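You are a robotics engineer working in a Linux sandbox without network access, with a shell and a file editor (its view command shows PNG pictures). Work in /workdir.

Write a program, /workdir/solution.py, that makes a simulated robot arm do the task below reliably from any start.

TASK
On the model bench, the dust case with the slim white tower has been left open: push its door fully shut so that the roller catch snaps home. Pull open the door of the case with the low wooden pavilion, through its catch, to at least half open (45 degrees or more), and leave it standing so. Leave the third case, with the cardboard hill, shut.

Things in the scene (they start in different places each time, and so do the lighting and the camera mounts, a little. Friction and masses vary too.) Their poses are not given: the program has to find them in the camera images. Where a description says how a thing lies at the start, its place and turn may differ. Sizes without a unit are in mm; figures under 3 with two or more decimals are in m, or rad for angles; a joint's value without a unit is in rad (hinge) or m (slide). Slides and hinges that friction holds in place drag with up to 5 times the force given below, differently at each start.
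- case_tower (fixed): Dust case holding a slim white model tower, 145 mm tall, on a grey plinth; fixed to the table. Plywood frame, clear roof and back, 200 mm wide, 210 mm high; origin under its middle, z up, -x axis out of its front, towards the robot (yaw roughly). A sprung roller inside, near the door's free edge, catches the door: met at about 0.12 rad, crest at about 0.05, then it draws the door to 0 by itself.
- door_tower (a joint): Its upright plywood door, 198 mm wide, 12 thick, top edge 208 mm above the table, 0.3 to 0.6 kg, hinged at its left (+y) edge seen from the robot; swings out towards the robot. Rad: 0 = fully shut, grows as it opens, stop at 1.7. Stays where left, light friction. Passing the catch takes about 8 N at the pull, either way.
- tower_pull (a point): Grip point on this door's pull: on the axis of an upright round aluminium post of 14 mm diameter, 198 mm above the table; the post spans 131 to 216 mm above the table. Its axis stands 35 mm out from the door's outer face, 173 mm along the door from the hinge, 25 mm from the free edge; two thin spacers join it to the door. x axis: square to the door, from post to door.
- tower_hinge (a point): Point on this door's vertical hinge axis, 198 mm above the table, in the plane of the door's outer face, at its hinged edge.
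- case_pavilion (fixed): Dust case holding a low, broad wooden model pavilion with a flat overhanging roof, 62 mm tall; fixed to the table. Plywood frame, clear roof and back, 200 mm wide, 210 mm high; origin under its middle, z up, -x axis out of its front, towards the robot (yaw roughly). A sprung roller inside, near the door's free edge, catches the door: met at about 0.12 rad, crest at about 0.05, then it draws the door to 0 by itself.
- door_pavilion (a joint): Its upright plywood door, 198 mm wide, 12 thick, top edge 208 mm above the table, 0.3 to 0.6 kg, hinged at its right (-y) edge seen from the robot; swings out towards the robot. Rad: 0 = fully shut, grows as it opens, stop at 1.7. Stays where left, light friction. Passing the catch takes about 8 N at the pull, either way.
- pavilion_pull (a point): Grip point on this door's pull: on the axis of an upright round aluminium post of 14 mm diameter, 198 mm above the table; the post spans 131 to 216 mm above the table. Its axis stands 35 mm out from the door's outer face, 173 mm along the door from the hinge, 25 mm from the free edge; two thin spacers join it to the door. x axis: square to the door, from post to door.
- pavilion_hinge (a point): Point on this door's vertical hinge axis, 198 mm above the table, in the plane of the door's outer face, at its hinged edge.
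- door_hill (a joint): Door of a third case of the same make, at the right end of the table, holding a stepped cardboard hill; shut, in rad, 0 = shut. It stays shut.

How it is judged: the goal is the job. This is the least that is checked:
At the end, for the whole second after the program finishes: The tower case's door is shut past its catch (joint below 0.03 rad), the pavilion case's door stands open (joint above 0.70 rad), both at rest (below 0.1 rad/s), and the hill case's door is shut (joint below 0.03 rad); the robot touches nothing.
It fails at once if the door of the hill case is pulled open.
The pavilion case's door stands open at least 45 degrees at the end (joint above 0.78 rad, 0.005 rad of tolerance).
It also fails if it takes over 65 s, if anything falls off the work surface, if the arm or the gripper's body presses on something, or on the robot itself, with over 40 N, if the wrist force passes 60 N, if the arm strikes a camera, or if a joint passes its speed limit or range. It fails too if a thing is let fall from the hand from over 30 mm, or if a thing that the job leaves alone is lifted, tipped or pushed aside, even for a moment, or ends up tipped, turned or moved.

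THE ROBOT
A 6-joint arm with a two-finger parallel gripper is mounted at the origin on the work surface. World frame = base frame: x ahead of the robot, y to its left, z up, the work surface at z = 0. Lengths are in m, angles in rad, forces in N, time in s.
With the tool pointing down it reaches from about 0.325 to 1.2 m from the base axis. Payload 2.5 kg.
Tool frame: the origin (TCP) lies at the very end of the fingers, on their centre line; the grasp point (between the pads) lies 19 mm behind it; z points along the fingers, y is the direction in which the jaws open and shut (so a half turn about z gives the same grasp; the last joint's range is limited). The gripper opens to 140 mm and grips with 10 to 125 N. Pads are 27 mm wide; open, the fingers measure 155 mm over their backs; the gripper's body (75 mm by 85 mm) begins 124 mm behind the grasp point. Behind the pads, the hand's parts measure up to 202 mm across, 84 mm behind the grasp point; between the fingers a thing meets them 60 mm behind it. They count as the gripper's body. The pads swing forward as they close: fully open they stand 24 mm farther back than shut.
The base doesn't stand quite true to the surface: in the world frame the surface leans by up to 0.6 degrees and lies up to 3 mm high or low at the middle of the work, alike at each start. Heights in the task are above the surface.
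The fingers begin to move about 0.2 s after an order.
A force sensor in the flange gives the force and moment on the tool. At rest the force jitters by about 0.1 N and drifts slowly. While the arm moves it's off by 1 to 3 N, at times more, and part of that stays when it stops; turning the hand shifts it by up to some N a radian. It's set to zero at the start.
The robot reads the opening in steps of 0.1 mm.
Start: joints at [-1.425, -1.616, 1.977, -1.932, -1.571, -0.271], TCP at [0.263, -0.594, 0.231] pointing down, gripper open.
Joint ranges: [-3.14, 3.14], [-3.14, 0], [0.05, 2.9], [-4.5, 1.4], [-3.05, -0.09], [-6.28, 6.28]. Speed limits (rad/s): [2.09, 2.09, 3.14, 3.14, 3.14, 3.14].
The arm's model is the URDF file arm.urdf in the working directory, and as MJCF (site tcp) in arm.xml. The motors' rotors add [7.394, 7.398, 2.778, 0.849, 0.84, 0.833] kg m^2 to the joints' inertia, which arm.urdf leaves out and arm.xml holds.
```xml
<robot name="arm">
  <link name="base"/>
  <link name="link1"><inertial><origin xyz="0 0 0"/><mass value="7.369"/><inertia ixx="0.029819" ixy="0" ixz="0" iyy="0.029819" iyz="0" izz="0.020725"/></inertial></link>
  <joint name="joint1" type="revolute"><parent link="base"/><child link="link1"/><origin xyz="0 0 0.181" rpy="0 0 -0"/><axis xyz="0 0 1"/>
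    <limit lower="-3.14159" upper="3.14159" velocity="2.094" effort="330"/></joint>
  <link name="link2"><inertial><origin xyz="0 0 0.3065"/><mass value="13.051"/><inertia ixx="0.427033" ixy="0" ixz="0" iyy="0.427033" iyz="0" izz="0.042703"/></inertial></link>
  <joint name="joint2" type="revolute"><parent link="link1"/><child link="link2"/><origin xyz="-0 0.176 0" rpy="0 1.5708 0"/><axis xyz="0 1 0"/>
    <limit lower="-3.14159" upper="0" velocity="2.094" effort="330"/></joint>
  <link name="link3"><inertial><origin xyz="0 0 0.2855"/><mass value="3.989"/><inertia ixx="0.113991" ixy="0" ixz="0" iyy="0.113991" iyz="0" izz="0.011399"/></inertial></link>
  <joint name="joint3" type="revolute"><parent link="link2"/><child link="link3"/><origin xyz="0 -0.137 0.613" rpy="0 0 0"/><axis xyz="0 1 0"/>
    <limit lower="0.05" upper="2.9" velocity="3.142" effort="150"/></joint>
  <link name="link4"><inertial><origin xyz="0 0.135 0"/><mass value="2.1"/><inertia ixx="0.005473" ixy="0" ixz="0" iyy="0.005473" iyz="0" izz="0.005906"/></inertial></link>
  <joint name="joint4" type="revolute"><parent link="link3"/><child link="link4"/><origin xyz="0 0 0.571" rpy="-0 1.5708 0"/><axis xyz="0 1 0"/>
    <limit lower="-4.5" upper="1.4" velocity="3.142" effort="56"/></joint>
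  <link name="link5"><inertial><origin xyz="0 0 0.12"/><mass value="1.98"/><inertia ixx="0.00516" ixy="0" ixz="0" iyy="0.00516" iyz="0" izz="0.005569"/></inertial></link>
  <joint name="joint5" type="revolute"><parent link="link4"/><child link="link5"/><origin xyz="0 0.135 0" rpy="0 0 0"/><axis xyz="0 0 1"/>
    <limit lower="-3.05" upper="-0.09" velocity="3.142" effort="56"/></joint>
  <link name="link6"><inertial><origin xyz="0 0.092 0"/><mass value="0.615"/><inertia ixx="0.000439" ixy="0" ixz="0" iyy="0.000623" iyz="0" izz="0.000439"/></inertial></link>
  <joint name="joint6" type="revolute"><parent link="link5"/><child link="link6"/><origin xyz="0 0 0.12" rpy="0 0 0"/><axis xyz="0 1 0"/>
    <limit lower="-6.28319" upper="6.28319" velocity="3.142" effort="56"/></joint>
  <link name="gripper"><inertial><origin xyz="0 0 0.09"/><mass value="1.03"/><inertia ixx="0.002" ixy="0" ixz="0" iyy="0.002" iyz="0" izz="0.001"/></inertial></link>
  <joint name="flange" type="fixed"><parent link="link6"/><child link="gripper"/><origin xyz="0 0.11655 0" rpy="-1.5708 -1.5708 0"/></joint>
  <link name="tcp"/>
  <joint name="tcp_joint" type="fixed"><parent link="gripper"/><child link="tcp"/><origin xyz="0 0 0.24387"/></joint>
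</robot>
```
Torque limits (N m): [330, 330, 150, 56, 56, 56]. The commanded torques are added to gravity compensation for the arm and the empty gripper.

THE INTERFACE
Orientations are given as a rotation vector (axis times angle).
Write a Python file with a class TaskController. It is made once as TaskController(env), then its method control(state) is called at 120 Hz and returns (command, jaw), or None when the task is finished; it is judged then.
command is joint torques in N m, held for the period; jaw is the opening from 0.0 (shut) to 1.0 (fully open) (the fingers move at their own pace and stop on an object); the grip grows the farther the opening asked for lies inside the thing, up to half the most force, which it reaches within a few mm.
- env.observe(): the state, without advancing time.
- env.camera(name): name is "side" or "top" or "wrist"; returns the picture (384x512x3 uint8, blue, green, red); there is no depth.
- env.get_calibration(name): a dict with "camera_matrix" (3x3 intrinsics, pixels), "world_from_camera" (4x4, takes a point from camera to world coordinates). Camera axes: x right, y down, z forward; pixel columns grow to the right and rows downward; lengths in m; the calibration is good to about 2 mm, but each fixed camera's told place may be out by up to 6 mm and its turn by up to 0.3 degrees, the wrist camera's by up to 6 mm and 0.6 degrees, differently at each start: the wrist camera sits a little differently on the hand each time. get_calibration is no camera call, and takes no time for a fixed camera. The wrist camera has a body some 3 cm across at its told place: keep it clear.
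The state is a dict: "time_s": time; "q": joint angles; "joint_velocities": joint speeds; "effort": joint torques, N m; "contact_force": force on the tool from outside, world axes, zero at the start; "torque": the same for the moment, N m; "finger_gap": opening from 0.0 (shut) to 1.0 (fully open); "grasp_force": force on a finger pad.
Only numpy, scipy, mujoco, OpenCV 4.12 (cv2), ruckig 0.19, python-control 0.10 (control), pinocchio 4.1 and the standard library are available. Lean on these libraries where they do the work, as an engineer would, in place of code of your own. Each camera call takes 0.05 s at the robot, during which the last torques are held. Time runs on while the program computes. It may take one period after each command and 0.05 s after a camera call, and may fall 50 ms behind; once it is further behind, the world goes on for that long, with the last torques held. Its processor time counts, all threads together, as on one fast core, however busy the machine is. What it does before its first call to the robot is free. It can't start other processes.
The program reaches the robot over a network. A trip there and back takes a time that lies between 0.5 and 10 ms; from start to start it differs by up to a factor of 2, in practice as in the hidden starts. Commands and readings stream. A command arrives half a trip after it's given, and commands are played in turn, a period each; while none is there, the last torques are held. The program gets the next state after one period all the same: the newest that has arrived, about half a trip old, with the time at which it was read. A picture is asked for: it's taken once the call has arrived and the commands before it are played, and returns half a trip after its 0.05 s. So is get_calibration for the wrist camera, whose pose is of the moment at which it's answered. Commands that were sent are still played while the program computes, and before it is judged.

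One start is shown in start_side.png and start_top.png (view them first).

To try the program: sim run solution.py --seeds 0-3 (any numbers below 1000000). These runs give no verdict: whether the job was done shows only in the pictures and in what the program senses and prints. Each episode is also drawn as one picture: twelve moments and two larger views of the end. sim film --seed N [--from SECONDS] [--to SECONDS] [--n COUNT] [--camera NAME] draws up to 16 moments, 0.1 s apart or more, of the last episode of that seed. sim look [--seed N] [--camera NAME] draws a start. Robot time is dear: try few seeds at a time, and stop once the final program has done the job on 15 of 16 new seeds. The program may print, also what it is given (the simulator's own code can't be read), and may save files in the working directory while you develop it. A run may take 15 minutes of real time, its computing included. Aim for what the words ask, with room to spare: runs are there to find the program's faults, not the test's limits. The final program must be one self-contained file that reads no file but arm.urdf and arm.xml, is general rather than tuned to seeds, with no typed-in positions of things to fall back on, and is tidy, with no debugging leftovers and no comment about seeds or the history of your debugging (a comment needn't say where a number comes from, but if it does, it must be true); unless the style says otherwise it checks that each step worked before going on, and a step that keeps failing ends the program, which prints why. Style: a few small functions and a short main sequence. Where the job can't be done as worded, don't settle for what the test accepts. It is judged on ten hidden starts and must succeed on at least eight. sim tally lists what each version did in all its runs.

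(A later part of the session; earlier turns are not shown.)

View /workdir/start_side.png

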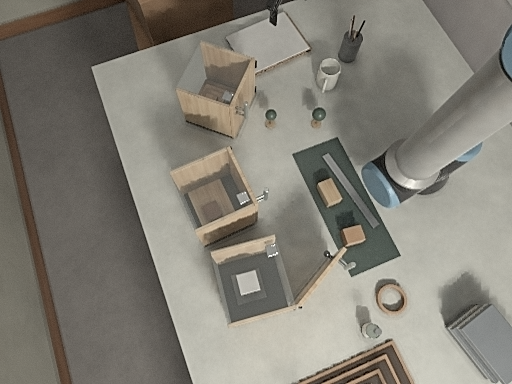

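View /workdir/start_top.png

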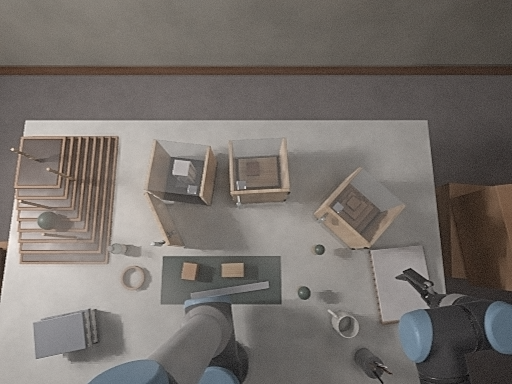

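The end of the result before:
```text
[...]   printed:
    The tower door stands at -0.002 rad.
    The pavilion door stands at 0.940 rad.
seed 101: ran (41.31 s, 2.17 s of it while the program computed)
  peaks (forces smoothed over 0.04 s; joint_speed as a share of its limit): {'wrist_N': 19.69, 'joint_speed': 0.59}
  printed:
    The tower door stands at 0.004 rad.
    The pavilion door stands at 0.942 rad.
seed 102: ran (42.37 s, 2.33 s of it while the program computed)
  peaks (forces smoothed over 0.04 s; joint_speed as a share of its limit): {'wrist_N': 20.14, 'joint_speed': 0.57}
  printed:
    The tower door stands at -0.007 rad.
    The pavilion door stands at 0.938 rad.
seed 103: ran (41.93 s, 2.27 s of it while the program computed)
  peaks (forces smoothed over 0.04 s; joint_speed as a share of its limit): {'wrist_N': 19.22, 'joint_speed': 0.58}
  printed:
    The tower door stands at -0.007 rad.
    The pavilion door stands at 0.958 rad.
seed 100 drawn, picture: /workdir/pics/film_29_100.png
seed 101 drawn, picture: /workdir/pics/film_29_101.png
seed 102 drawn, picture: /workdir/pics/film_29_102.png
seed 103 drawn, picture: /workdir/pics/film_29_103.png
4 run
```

```bash
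cd /workdir; cat > dev/ends.py <<'E'
import sys,glob,cv2,numpy as np
rows=[]
for s in sys.argv[1:]:
    im=cv2.imread(sorted(glob.glob(f'pics/film_*_{s}.png'))[-1])
    z=lambda i:cv2.resize(i,(600,450),interpolation=cv2.INTER_CUBIC)
    r=np.hstack([z(im[:225,:300]),im[675:,:]]);cv2.putText(r,s,(10,440),0,1,(0,255,255),2);rows.append(r)
cv2.imwrite('dev/a.png',np.vstack(rows))
E
python3 dev/ends.py 100 101 102 103
```

View /workdir/dev/a.png

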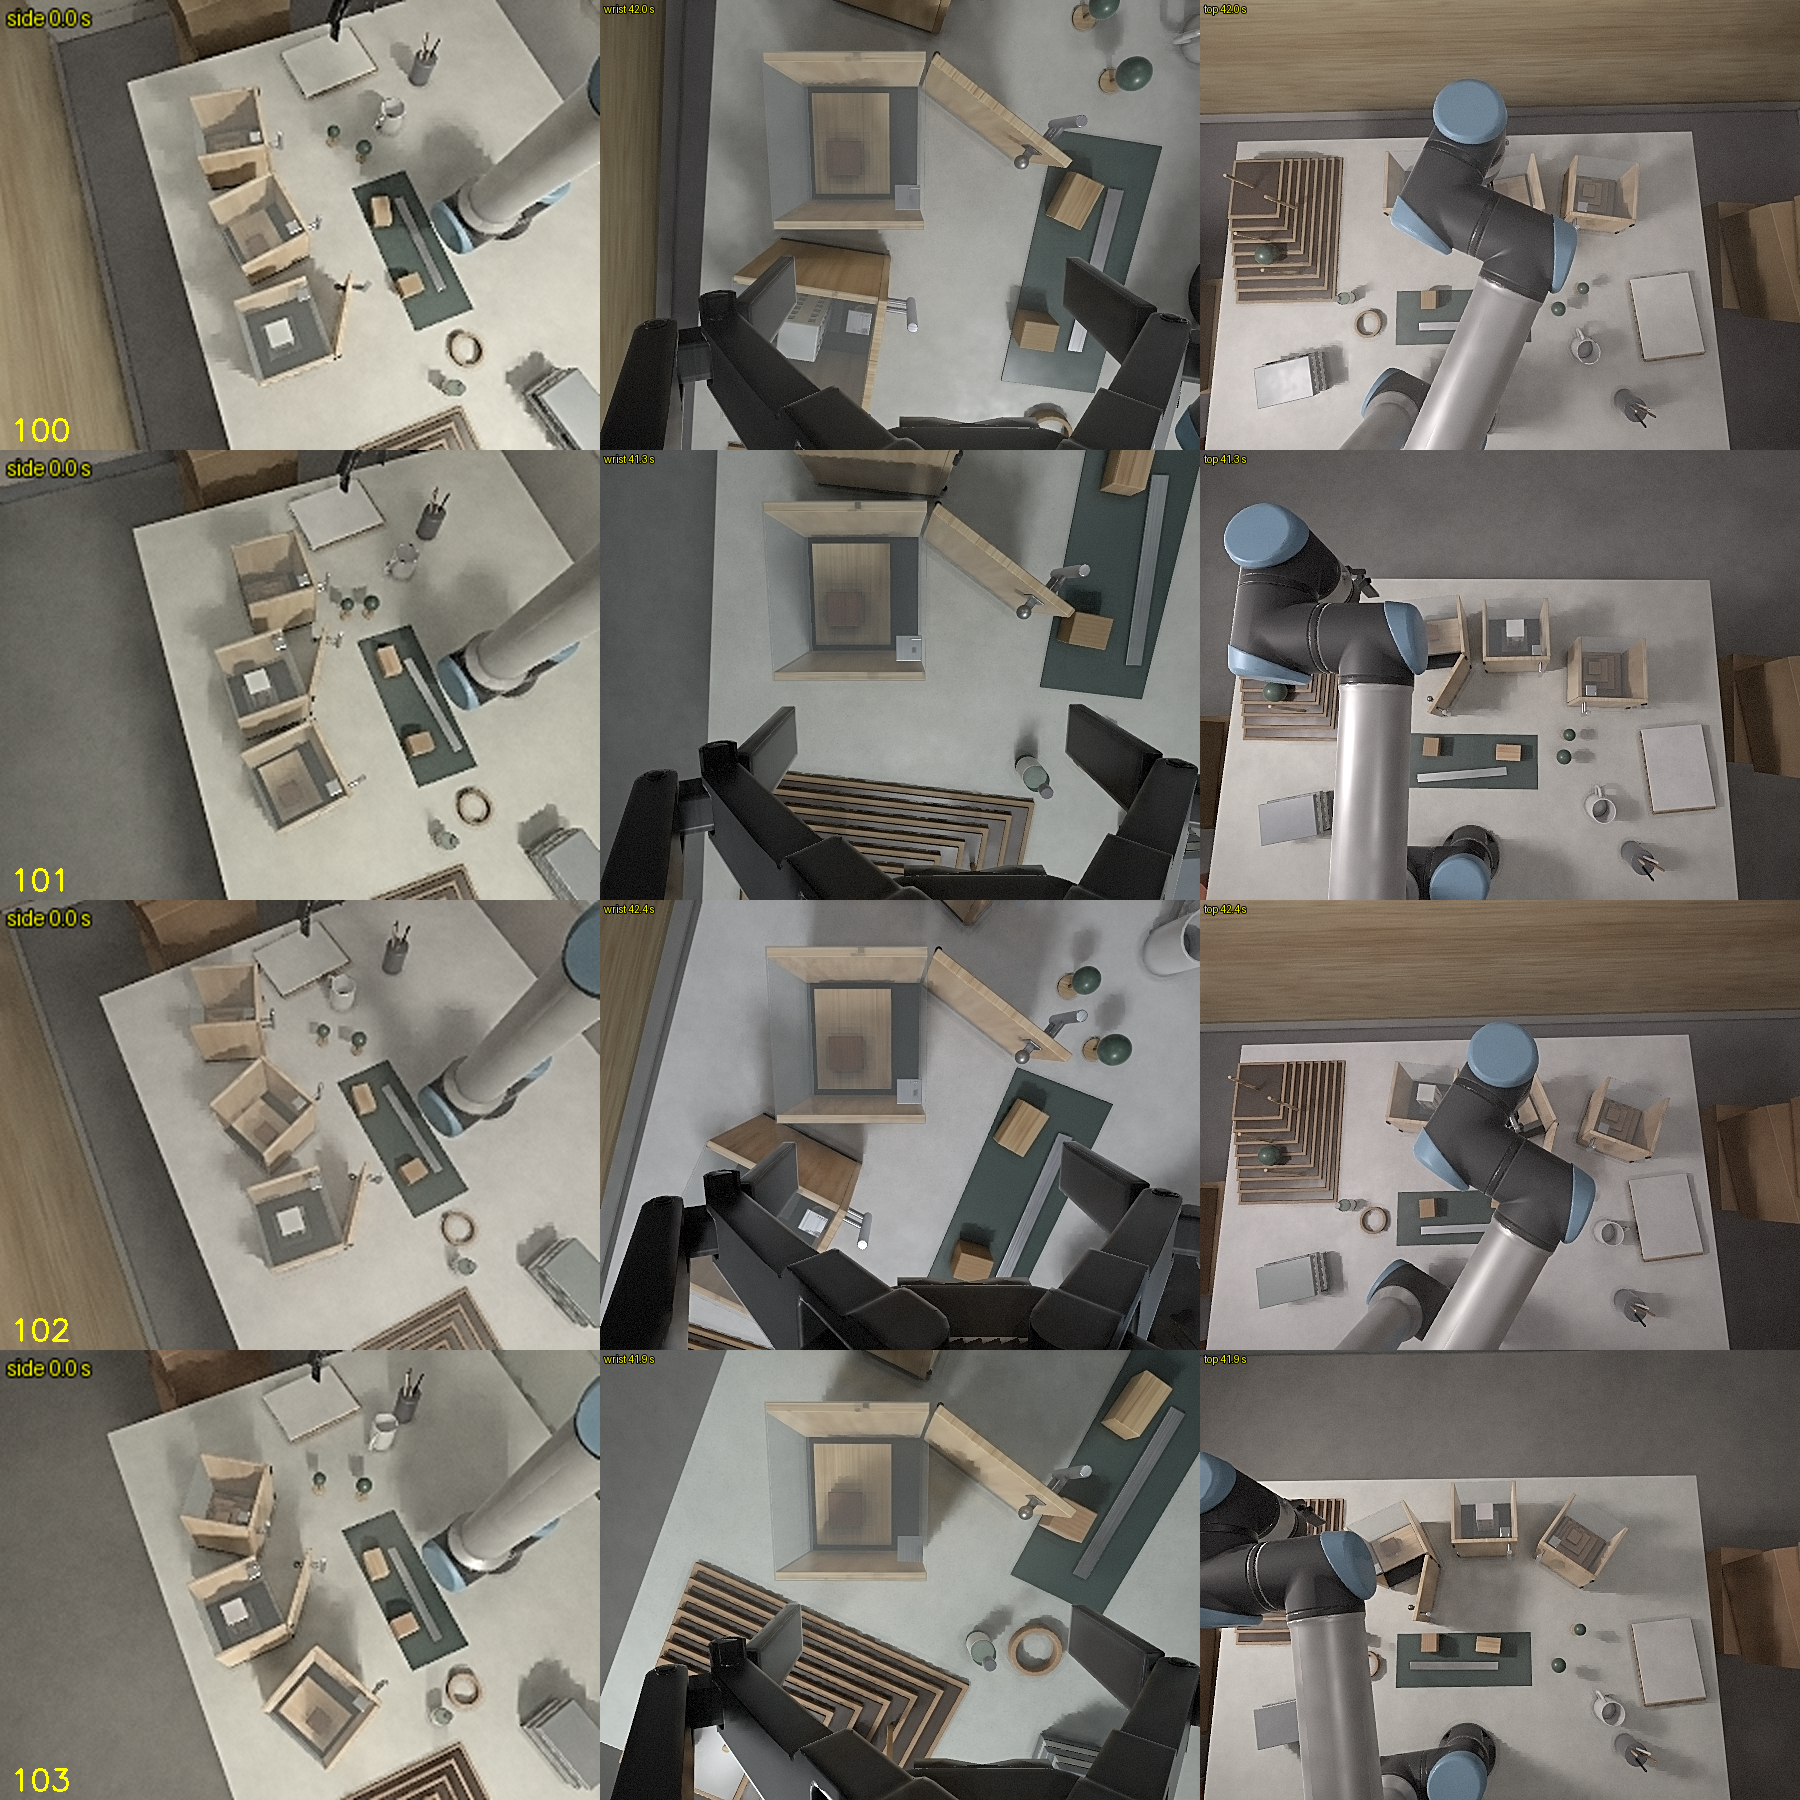

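```bash
cd /workdir; sim run solution.py --seeds 104-107 | grep -v drawn; python3 dev/ends.py 104 105 106 107
```

View /workdir/dev/a.png

```text
seed 104: ran (43.39 s, 2.3 s of it while the program computed)
  peaks (forces smoothed over 0.04 s; joint_speed as a share of its limit): {'wrist_N': 21.83, 'joint_speed': 0.57}
  printed:
    The tower door stands at 0.003 rad.
    The pavilion door stands at 0.937 rad.
seed 105: ran (42.28 s, 2.08 s of it while the program computed)
  peaks (forces smoothed over 0.04 s; joint_speed as a share of its limit): {'wrist_N': 16.37, 'joint_speed': 0.57}
  printed:
    The tower door stands at 0.001 rad.
    The pavilion door stands at 0.949 rad.
seed 106: ran (41.48 s, 2.33 s of it while the program computed)
  peaks (forces smoothed over 0.04 s; joint_speed as a share of its limit): {'wrist_N': 23.2, 'joint_speed': 0.61}
  printed:
    The tower door stands at -0.004 rad.
    The pavilion door stands at 0.953 rad.
seed 107: ran (43.18 s, 2.23 s of it while the program computed)
  peaks (forces smoothed over 0.04 s; joint_speed as a share of its limit): {'wrist_N': 15.88, 'joint_speed': 0.59}
  printed:
    The tower door stands at -0.007 rad.
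    The pavilion door stands at 0.949 rad.
4 run
```

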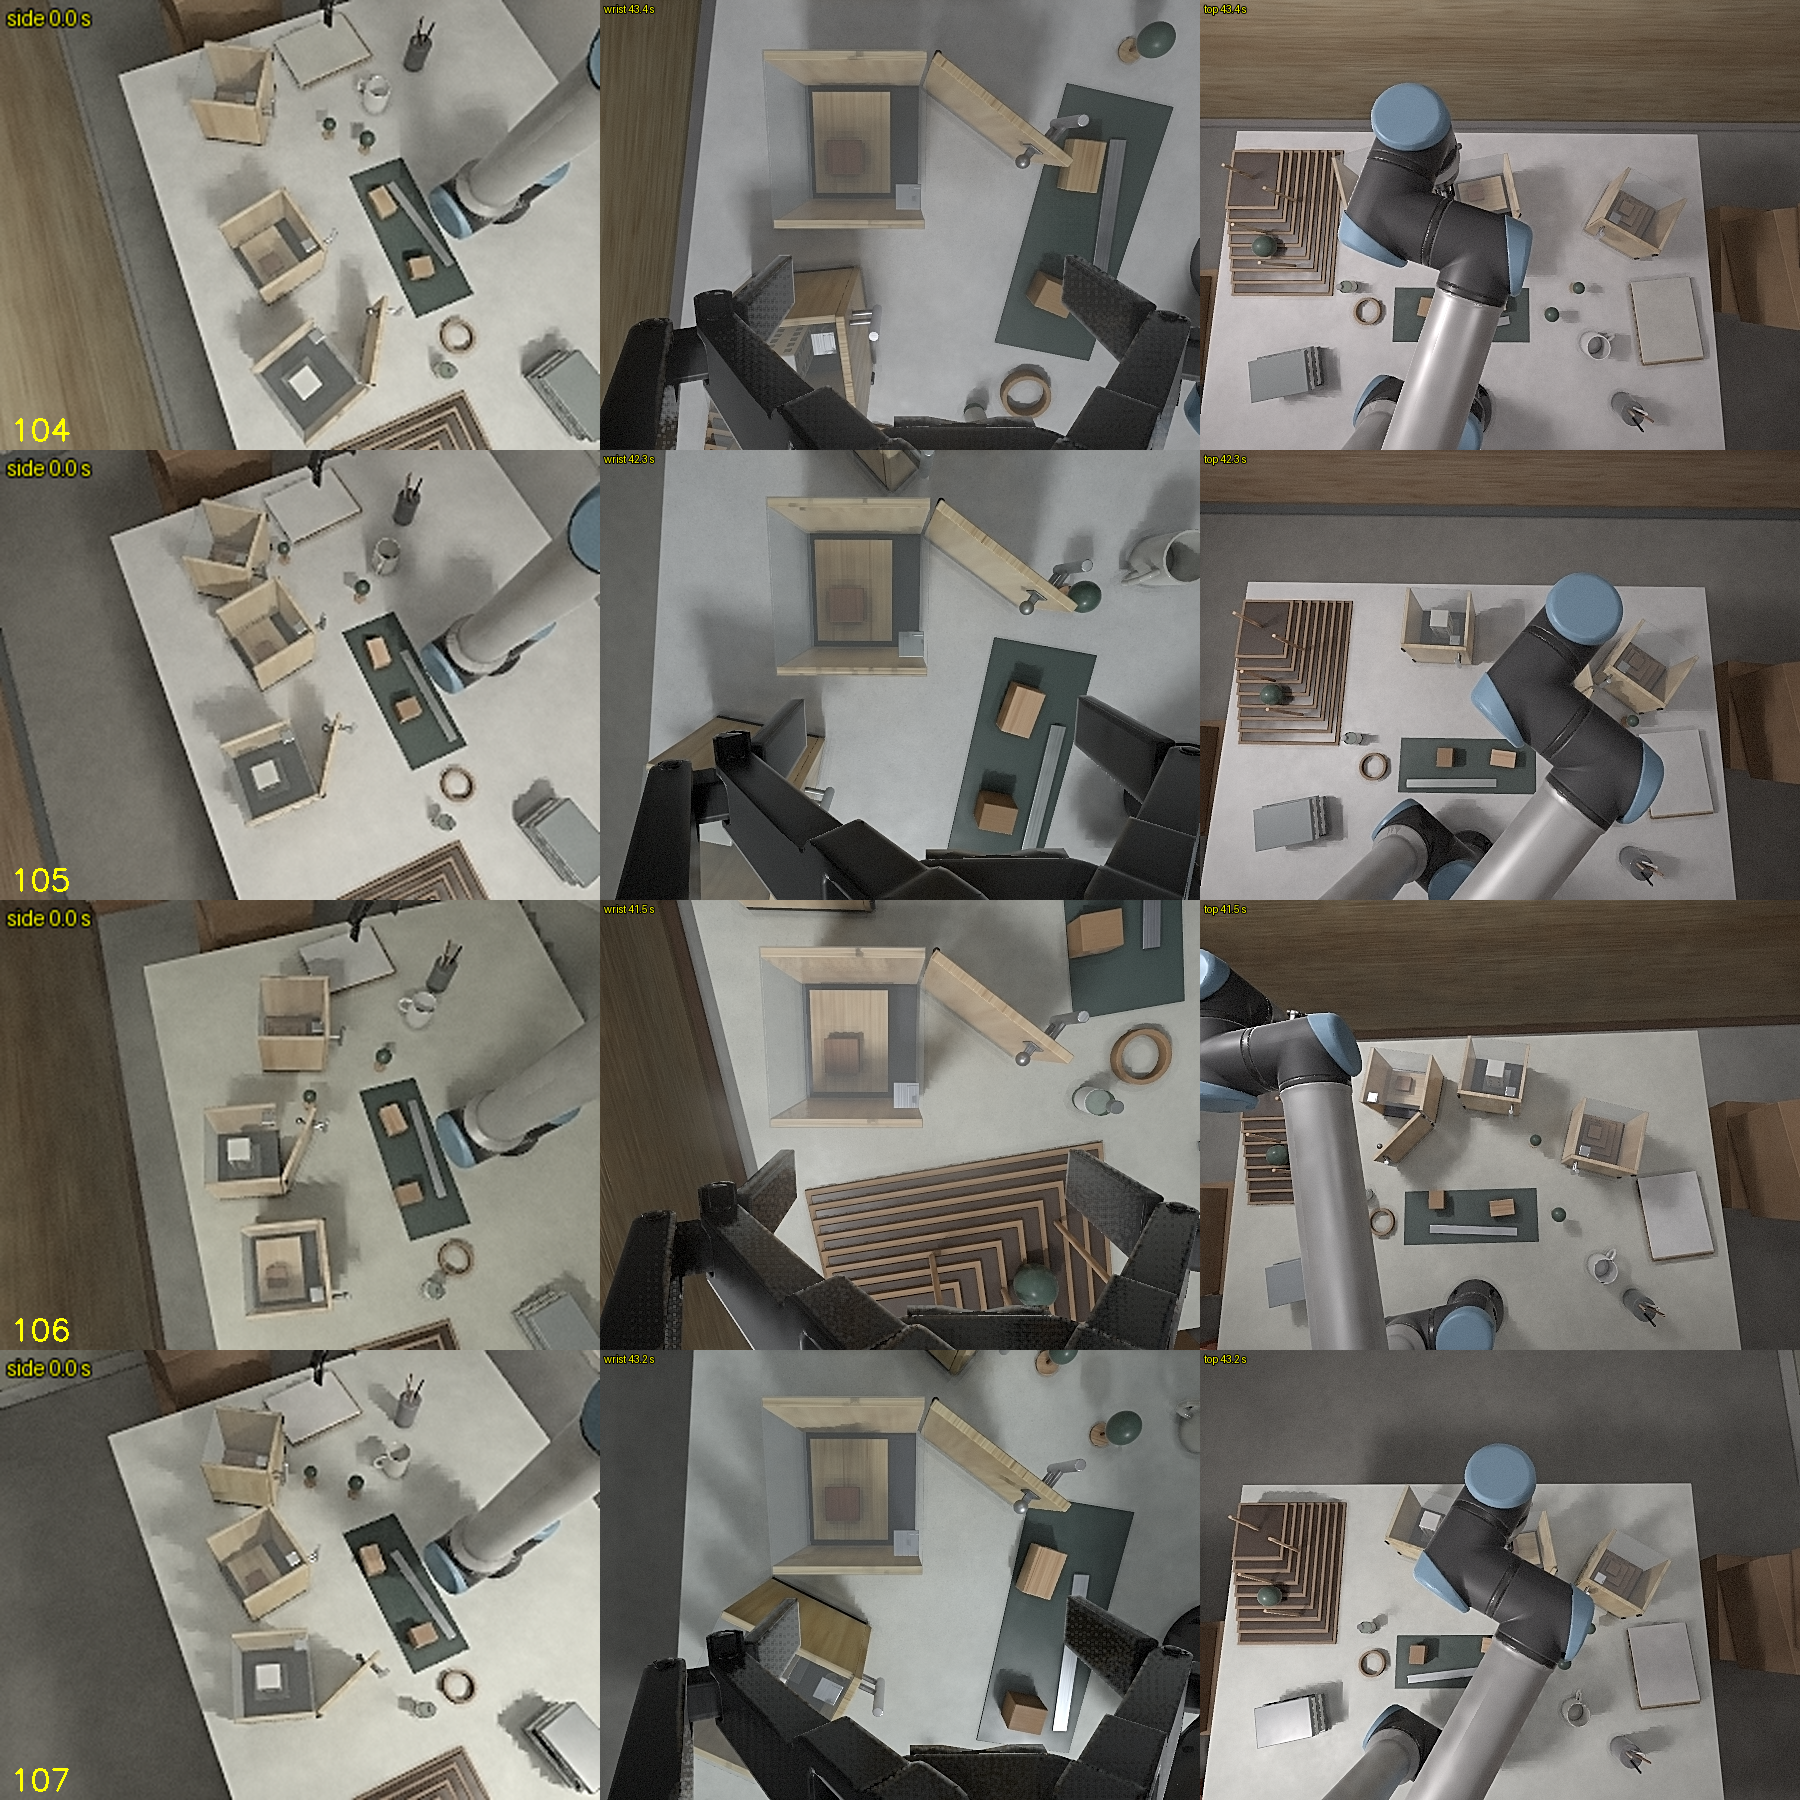

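```bash
cd /workdir; sim film --seed 106 --from 0 --to 41 --n 2 --camera top; sim film --seed 105 --from 0 --to 42 --n 2 --camera side;  sim film --seed 105 --from 26 --to 38.5 --n 2 --camera wrist; python3 -c "
import cv2,glob,numpy as np,os
f=sorted(glob.glob('pics/part_*'),key=os.path.getmtime)[-3:]
ims=[cv2.imread(x) for x in f];print([i.shape for i in ims])
cv2.imwrite('dev/a.png',np.vstack([cv2.resize(i,(1600,int(1600*i.shape[0]/i.shape[1])),interpolation=cv2.INTER_CUBIC) for i in ims]))"
```

View /workdir/dev/a.png

```text
picture: /workdir/pics/part_2_106.png
picture: /workdir/pics/part_3_105.png
picture: /workdir/pics/part_4_105.png
[(450, 1200, 3), (450, 1200, 3), (450, 1200, 3)]
```

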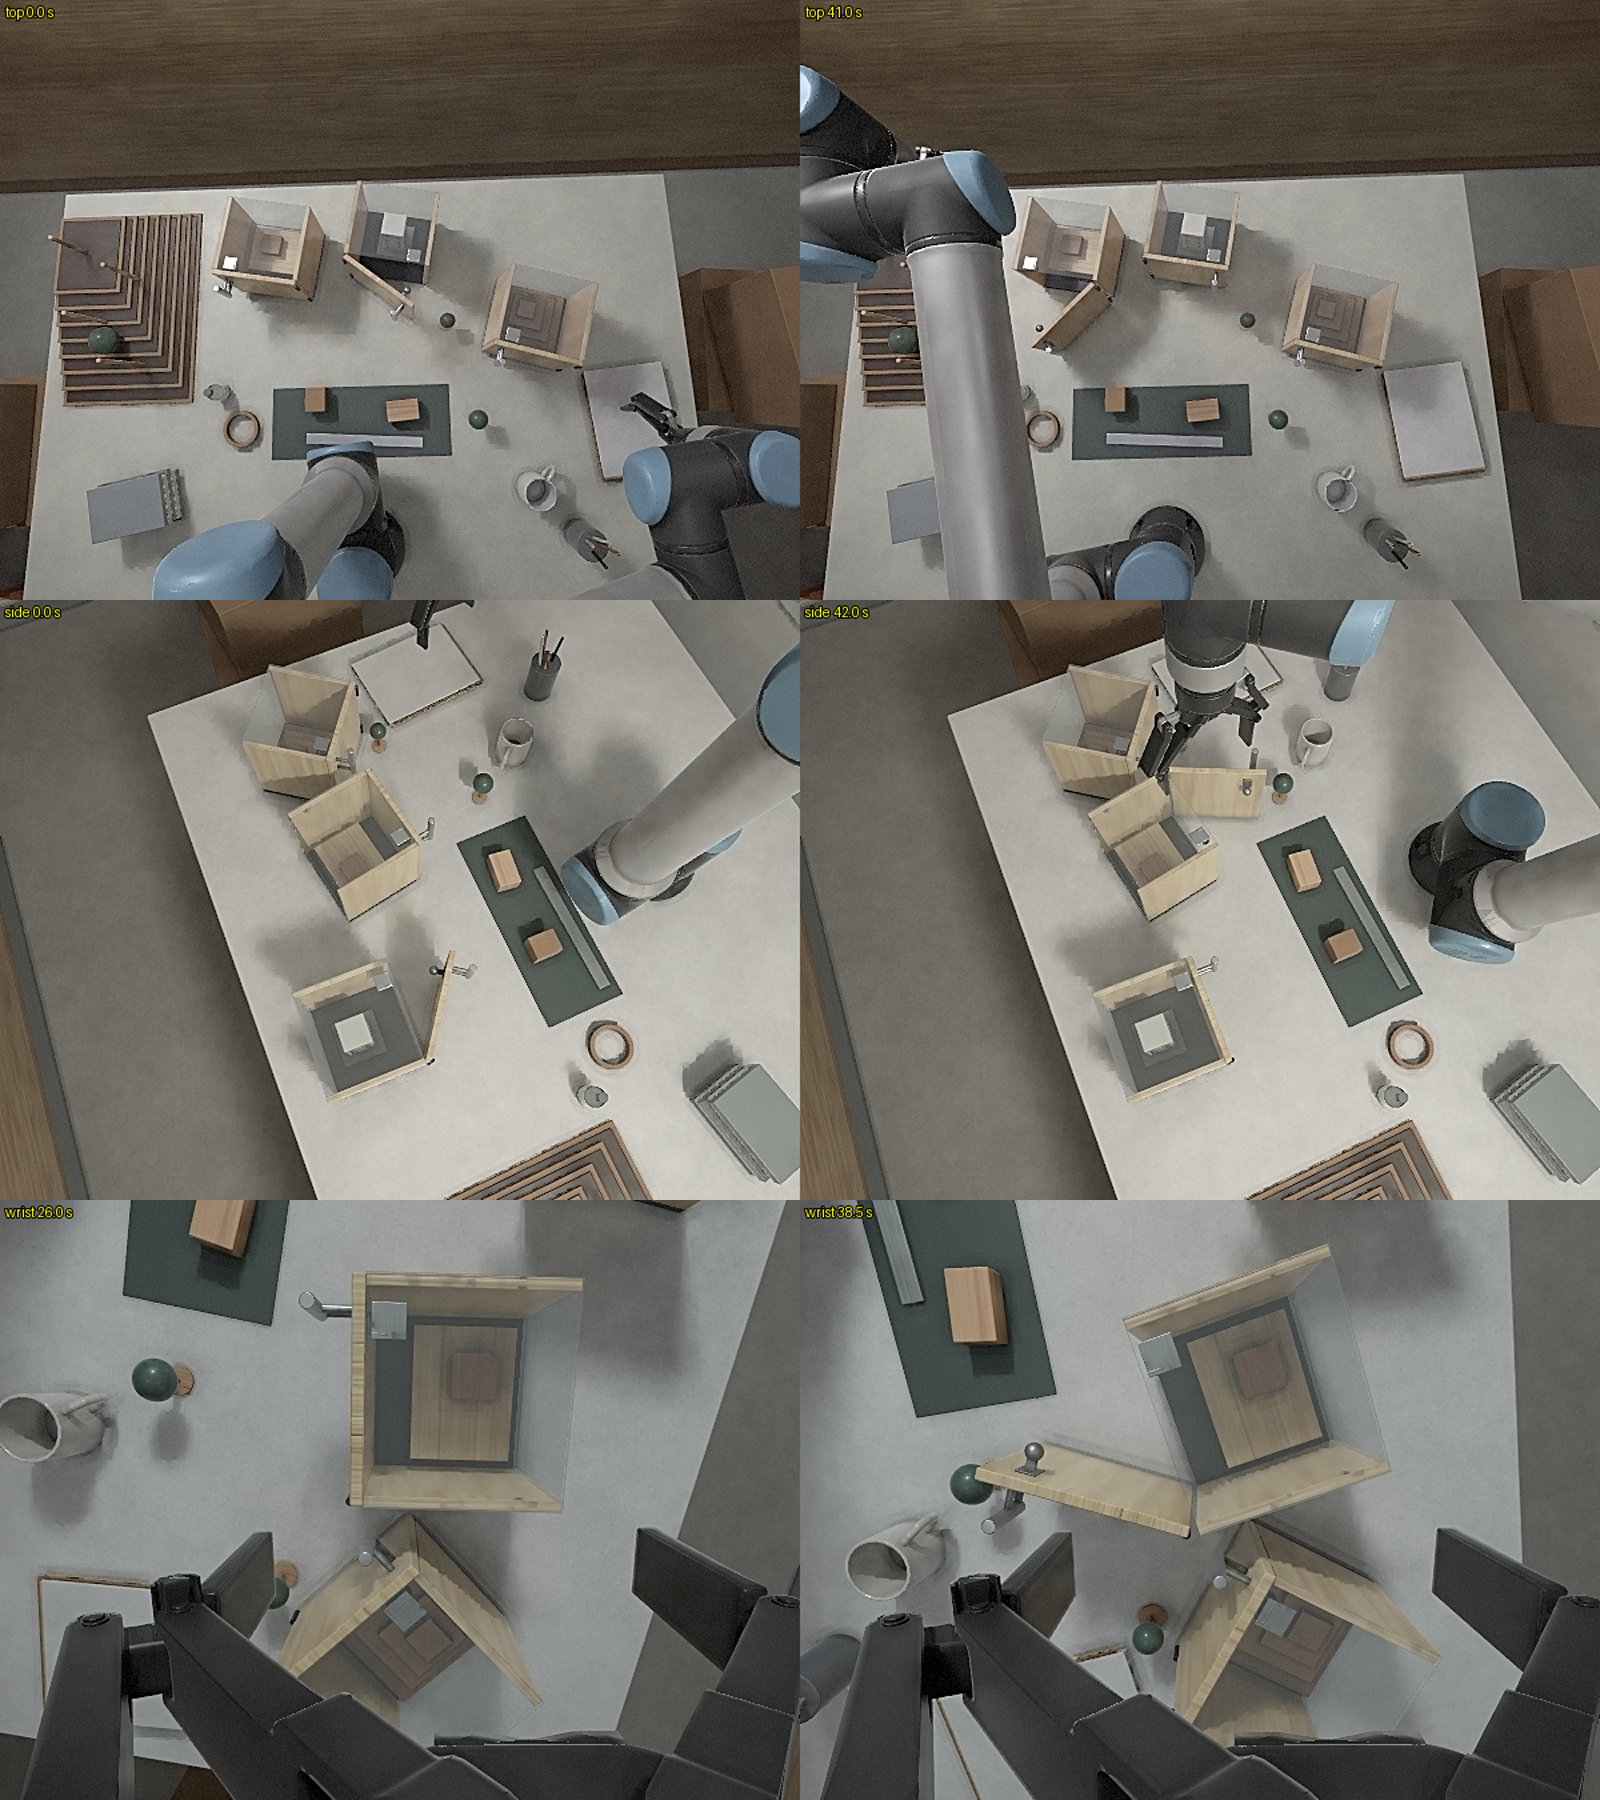

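```bash
cd /workdir; sim run solution.py --seeds 108-111 | grep -v drawn; python3 dev/ends.py 108 109 110 111
```

View /workdir/dev/a.png

```text
seed 108: ran (43.17 s, 2.18 s of it while the program computed)
  peaks (forces smoothed over 0.04 s; joint_speed as a share of its limit): {'wrist_N': 19.91, 'joint_speed': 0.57}
  printed:
    The tower door stands at 0.002 rad.
    The pavilion door stands at 0.933 rad.
seed 109: ran (42.82 s, 2.35 s of it while the program computed)
  peaks (forces smoothed over 0.04 s; joint_speed as a share of its limit): {'wrist_N': 21.61, 'joint_speed': 0.59}
  printed:
    The tower door stands at -0.000 rad.
    The pavilion door stands at 0.935 rad.
seed 110: ran (41.98 s, 2.29 s of it while the program computed)
  peaks (forces smoothed over 0.04 s; joint_speed as a share of its limit): {'wrist_N': 16.54, 'joint_speed': 0.6}
  printed:
    The tower door stands at -0.008 rad.
    The pavilion door stands at 0.953 rad.
seed 111: ran (42.11 s, 2.27 s of it while the program computed)
  peaks (forces smoothed over 0.04 s; joint_speed as a share of its limit): {'wrist_N': 15.55, 'joint_speed': 0.57}
  printed:
    The tower door stands at -0.009 rad.
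    The pavilion door stands at 0.953 rad.
4 run
```

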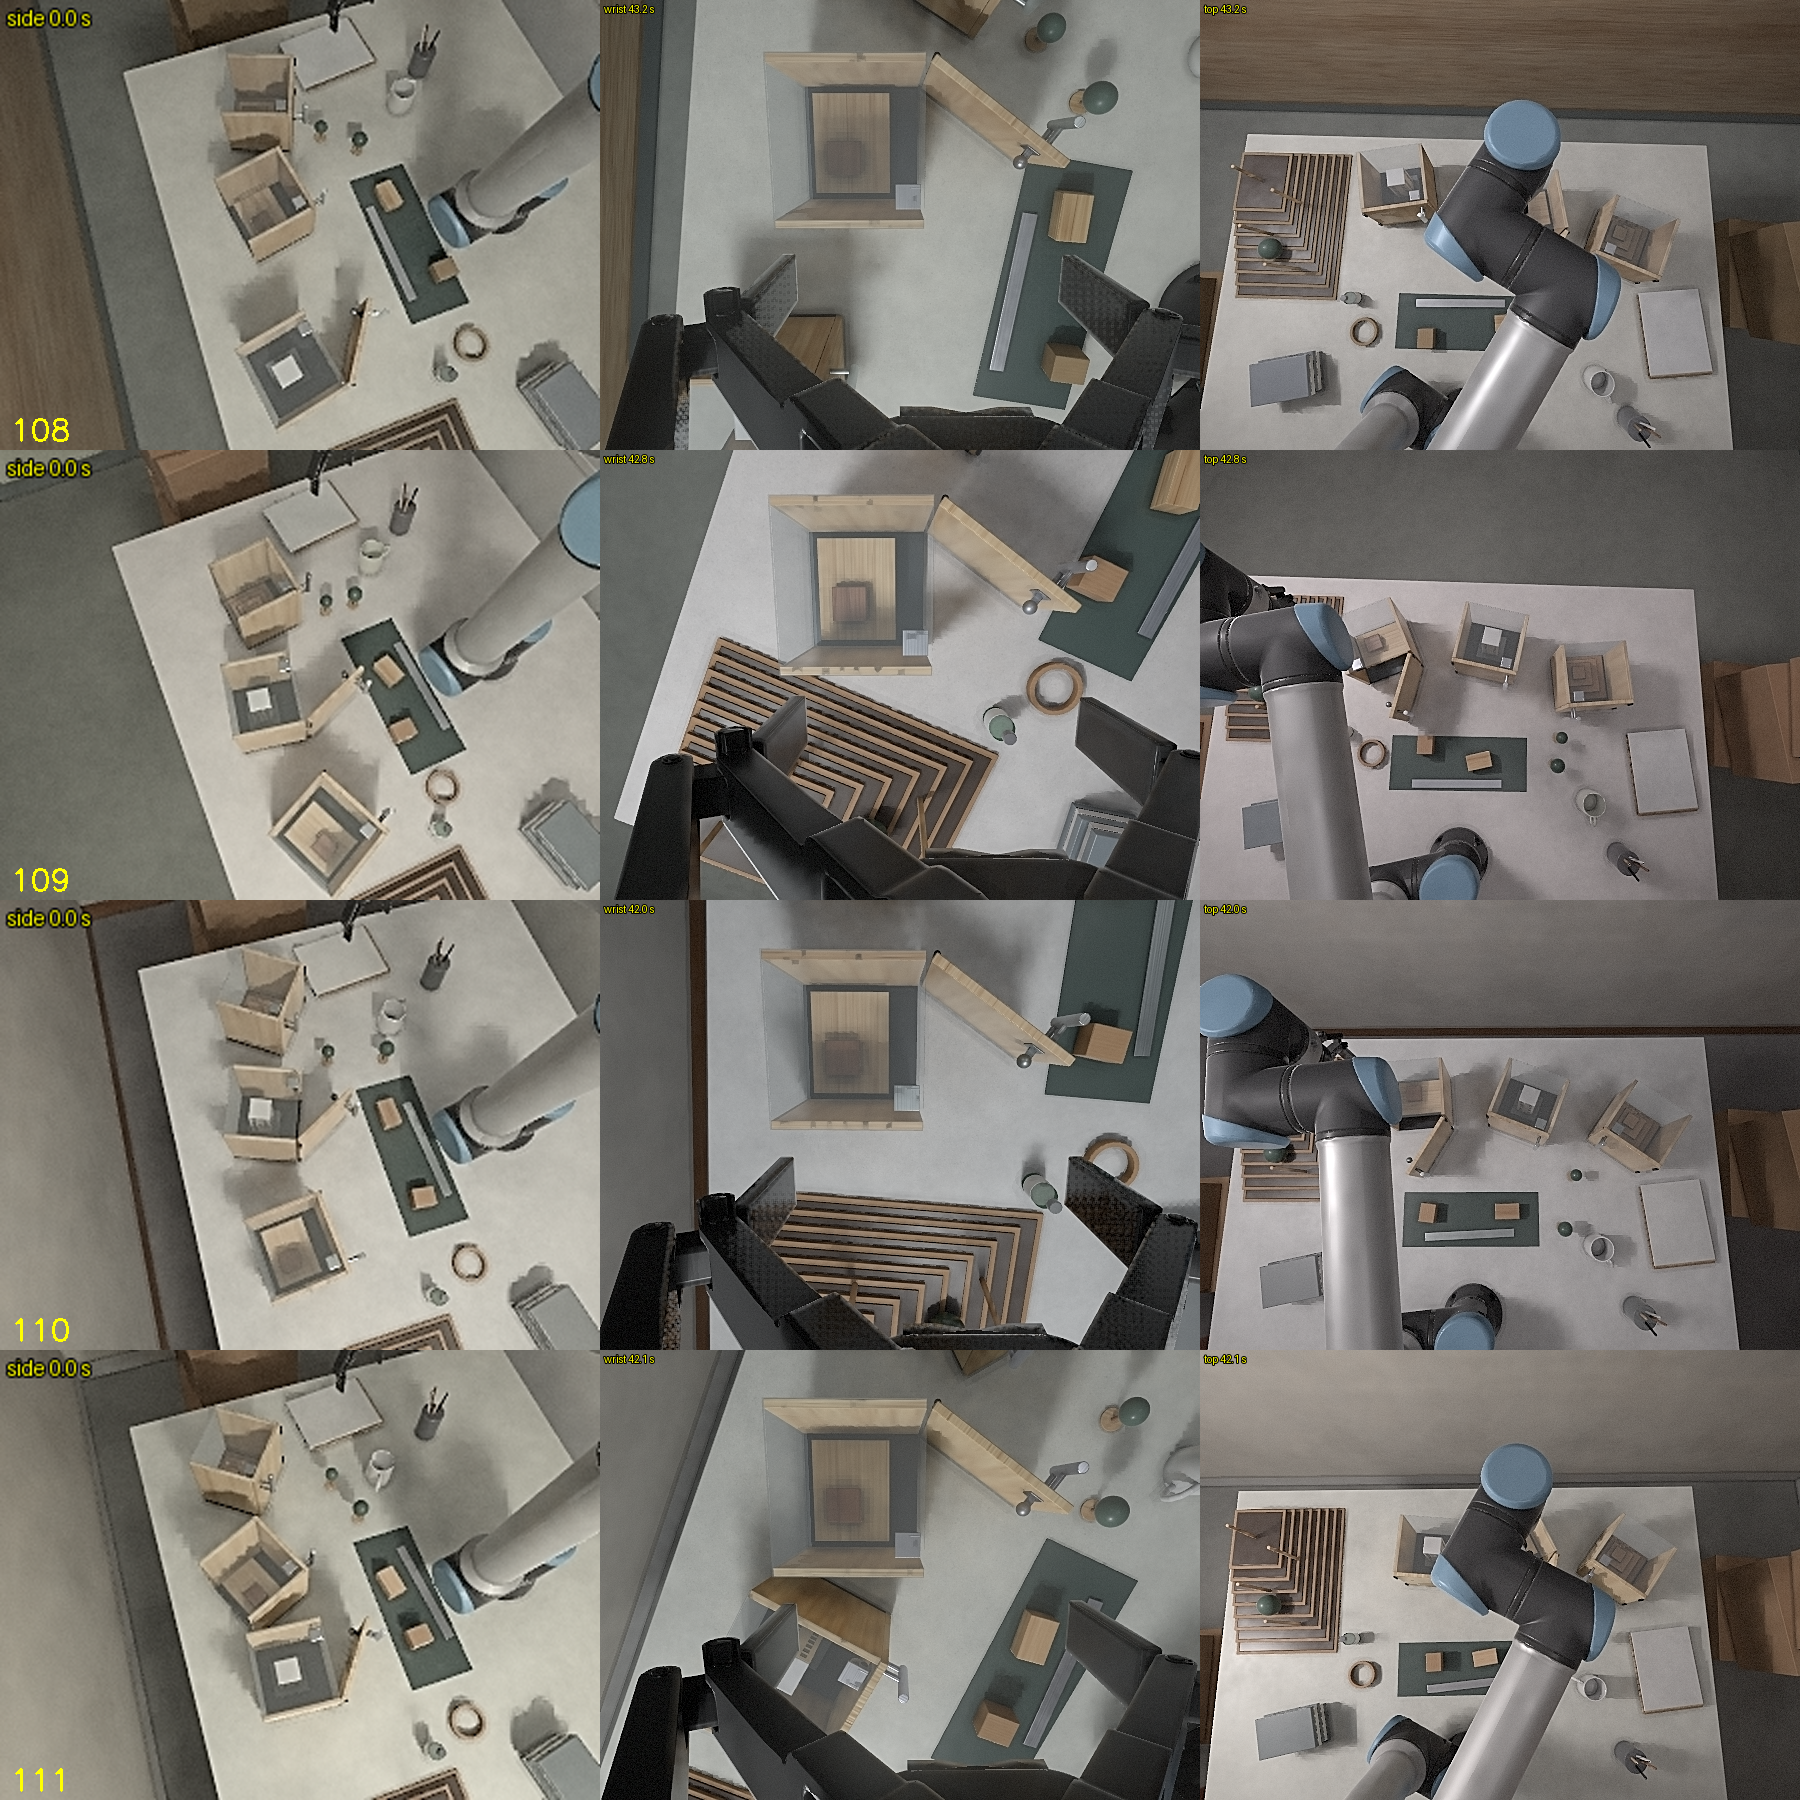

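```bash
cd /workdir; sim run solution.py --seeds 112-115 | grep -v drawn; python3 dev/ends.py 112 113 114 115; sim tally solution.py
```

View /workdir/dev/a.png

```text
seed 112: ran (43.43 s, 2.25 s of it while the program computed)
  peaks (forces smoothed over 0.04 s; joint_speed as a share of its limit): {'wrist_N': 21.97, 'joint_speed': 0.6}
  printed:
    The tower door stands at 0.002 rad.
    The pavilion door stands at 0.950 rad.
seed 113: ran (42.73 s, 2.28 s of it while the program computed)
  peaks (forces smoothed over 0.04 s; joint_speed as a share of its limit): {'wrist_N': 18.56, 'joint_speed': 0.58}
  printed:
    The tower door stands at -0.014 rad.
    The pavilion door stands at 0.944 rad.
seed 114: ran (41.36 s, 2.16 s of it while the program computed)
  peaks (forces smoothed over 0.04 s; joint_speed as a share of its limit): {'wrist_N': 19.86, 'joint_speed': 0.6}
  printed:
    The tower door stands at -0.007 rad.
    The pavilion door stands at 0.951 rad.
seed 115: ran (62.14 s, 4.17 s of it while the program computed)
  peaks (forces smoothed over 0.04 s; joint_speed as a share of its limit): {'wrist_N': 16.41, 'joint_speed': 0.62}
  printed:
    The tower door stands at -0.004 rad.
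    Trouble with the pavilion door: the pull is not in the jaws (gap 0.0 mm)
    Trouble with the pavilion door: the pull is not in the jaws (gap 0.0 mm)
    Trouble with the pavilion door: the pull is not in the jaws (gap 0.0 mm)
    Trouble with the pavilion door: it still stands at 0.22 rad
    Stopped: gave up on the pavilion door: it still stands at 0.22 rad
4 run
version 1, dev/probe0.py: 1 runs, on seeds 0; peak wrist force 0 N, highest fall 0 mm, largest shift of a thing to be left alone 0 mm
version 2, dev/probe1.py: 1 runs, on seeds 1; peak wrist force 0 N, highest fall 0 mm, largest shift of a thing to be left alone 0 mm
version 3, dev/probe1.py: 5 runs, on seeds 0-1,4,6,10; peak wrist force 2 N, highest fall 0 mm, largest shift of a thing to be left alone 0 mm
version 4, dev/probe2.py: 11 runs, on seeds 2-3,5,7-9,11-15; peak wrist force 0 N, highest fall 0 mm, largest shift of a thing to be left alone 0 mm
version 5, dev/logged.py: 1 runs, on seeds 0; peak wrist force 22 N, highest fall 0 mm, largest shift of a thing to be left alone 0 mm
version 6, dev/logged.py: 3 runs, on seeds 3-4,12; peak wrist force 20 N, highest fall 0 mm, largest shift of a thing to be left alone 30 mm
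version 7, dev/logged.py: 3 runs, on seeds 3,10,13; peak wrist force 21 N, highest fall 0 mm, largest shift of a thing to be left alone 0 mm
version 8, solution.py as it stands: 16 runs, on seeds 100-115; peak wrist force 23 N, highest fall 0 mm, largest shift of a thing to be left alone 0 mm
```

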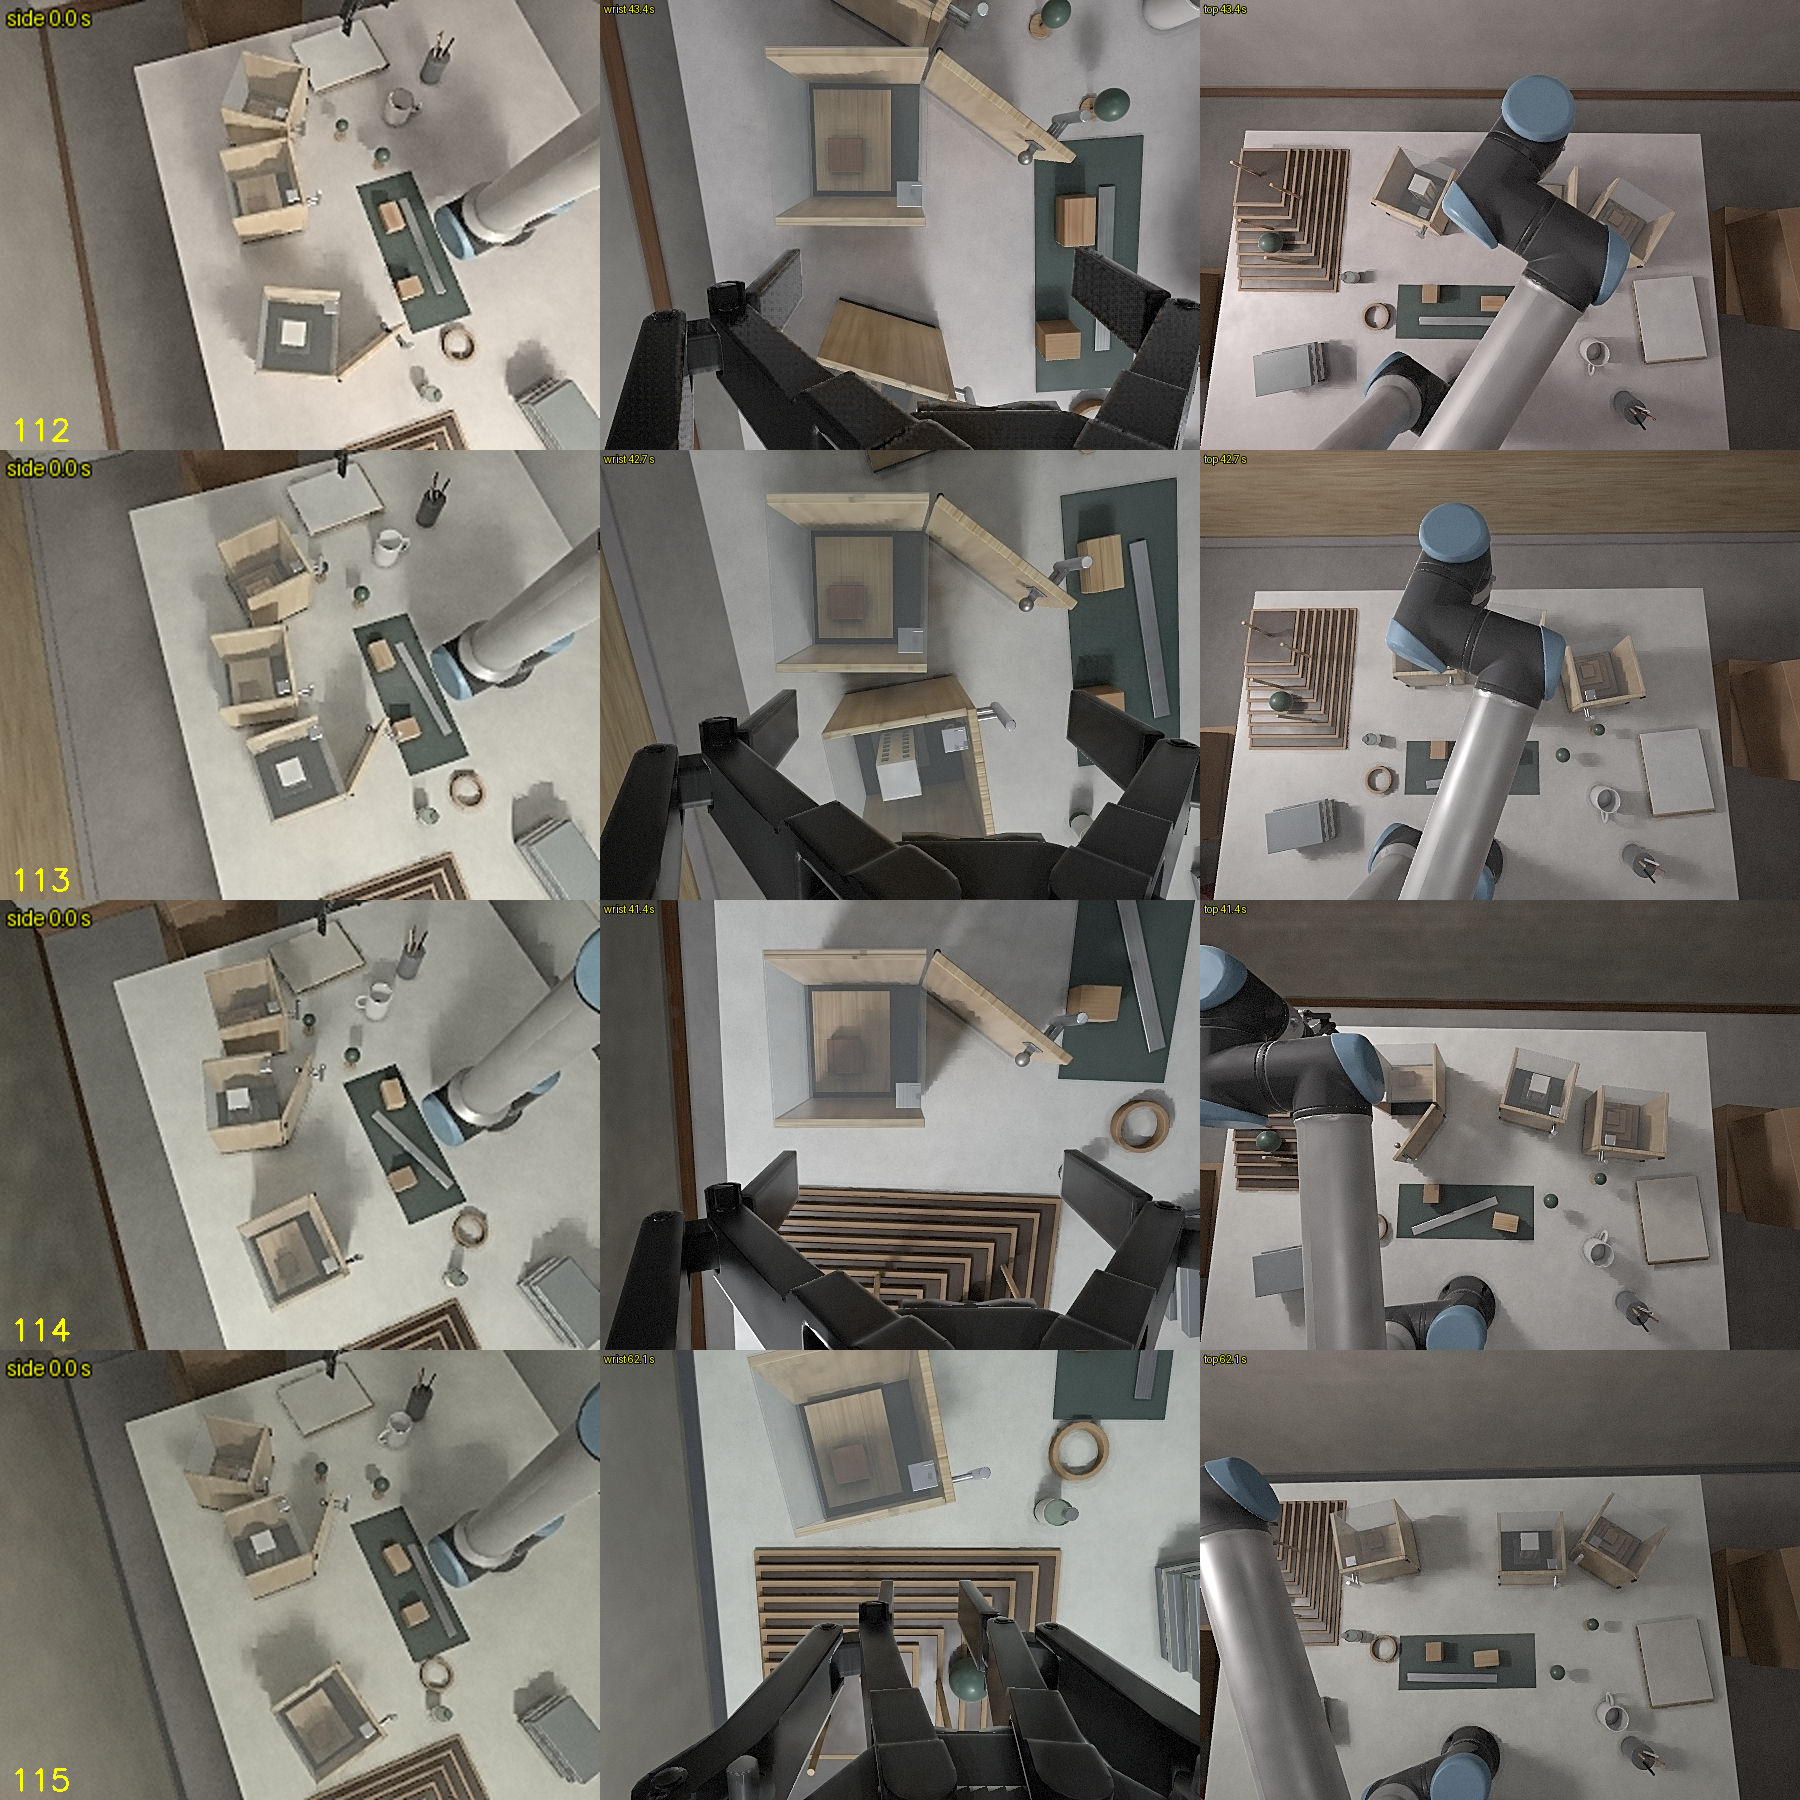

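```bash
cd /workdir; sim film --seed 115 --from 22.5 --to 34 --n 12 --camera wrist; cp $(ls -t pics/part_* | head -1) dev/a.png; python3 -m pyflakes solution.py 2>&1 | head; grep -n -i "seed\|debug\|pickle" solution.py; wc -l solution.py
```

View /workdir/dev/a.png

```text
picture: /workdir/pics/part_5_115.png
439 solution.py
```

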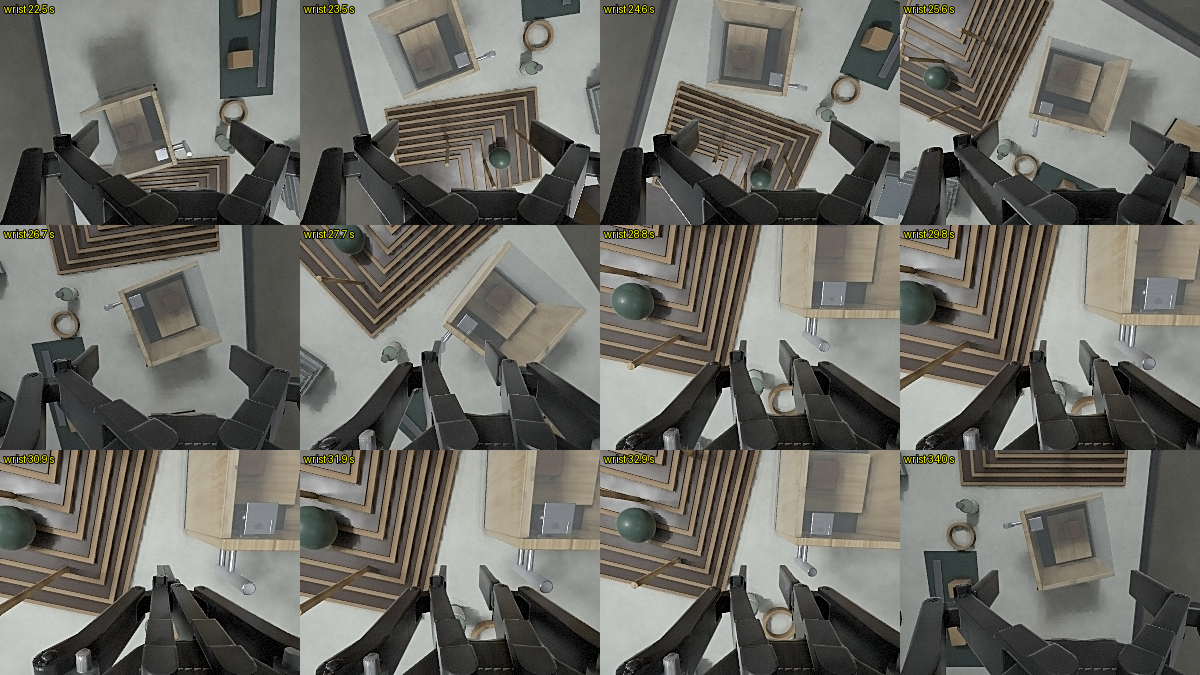

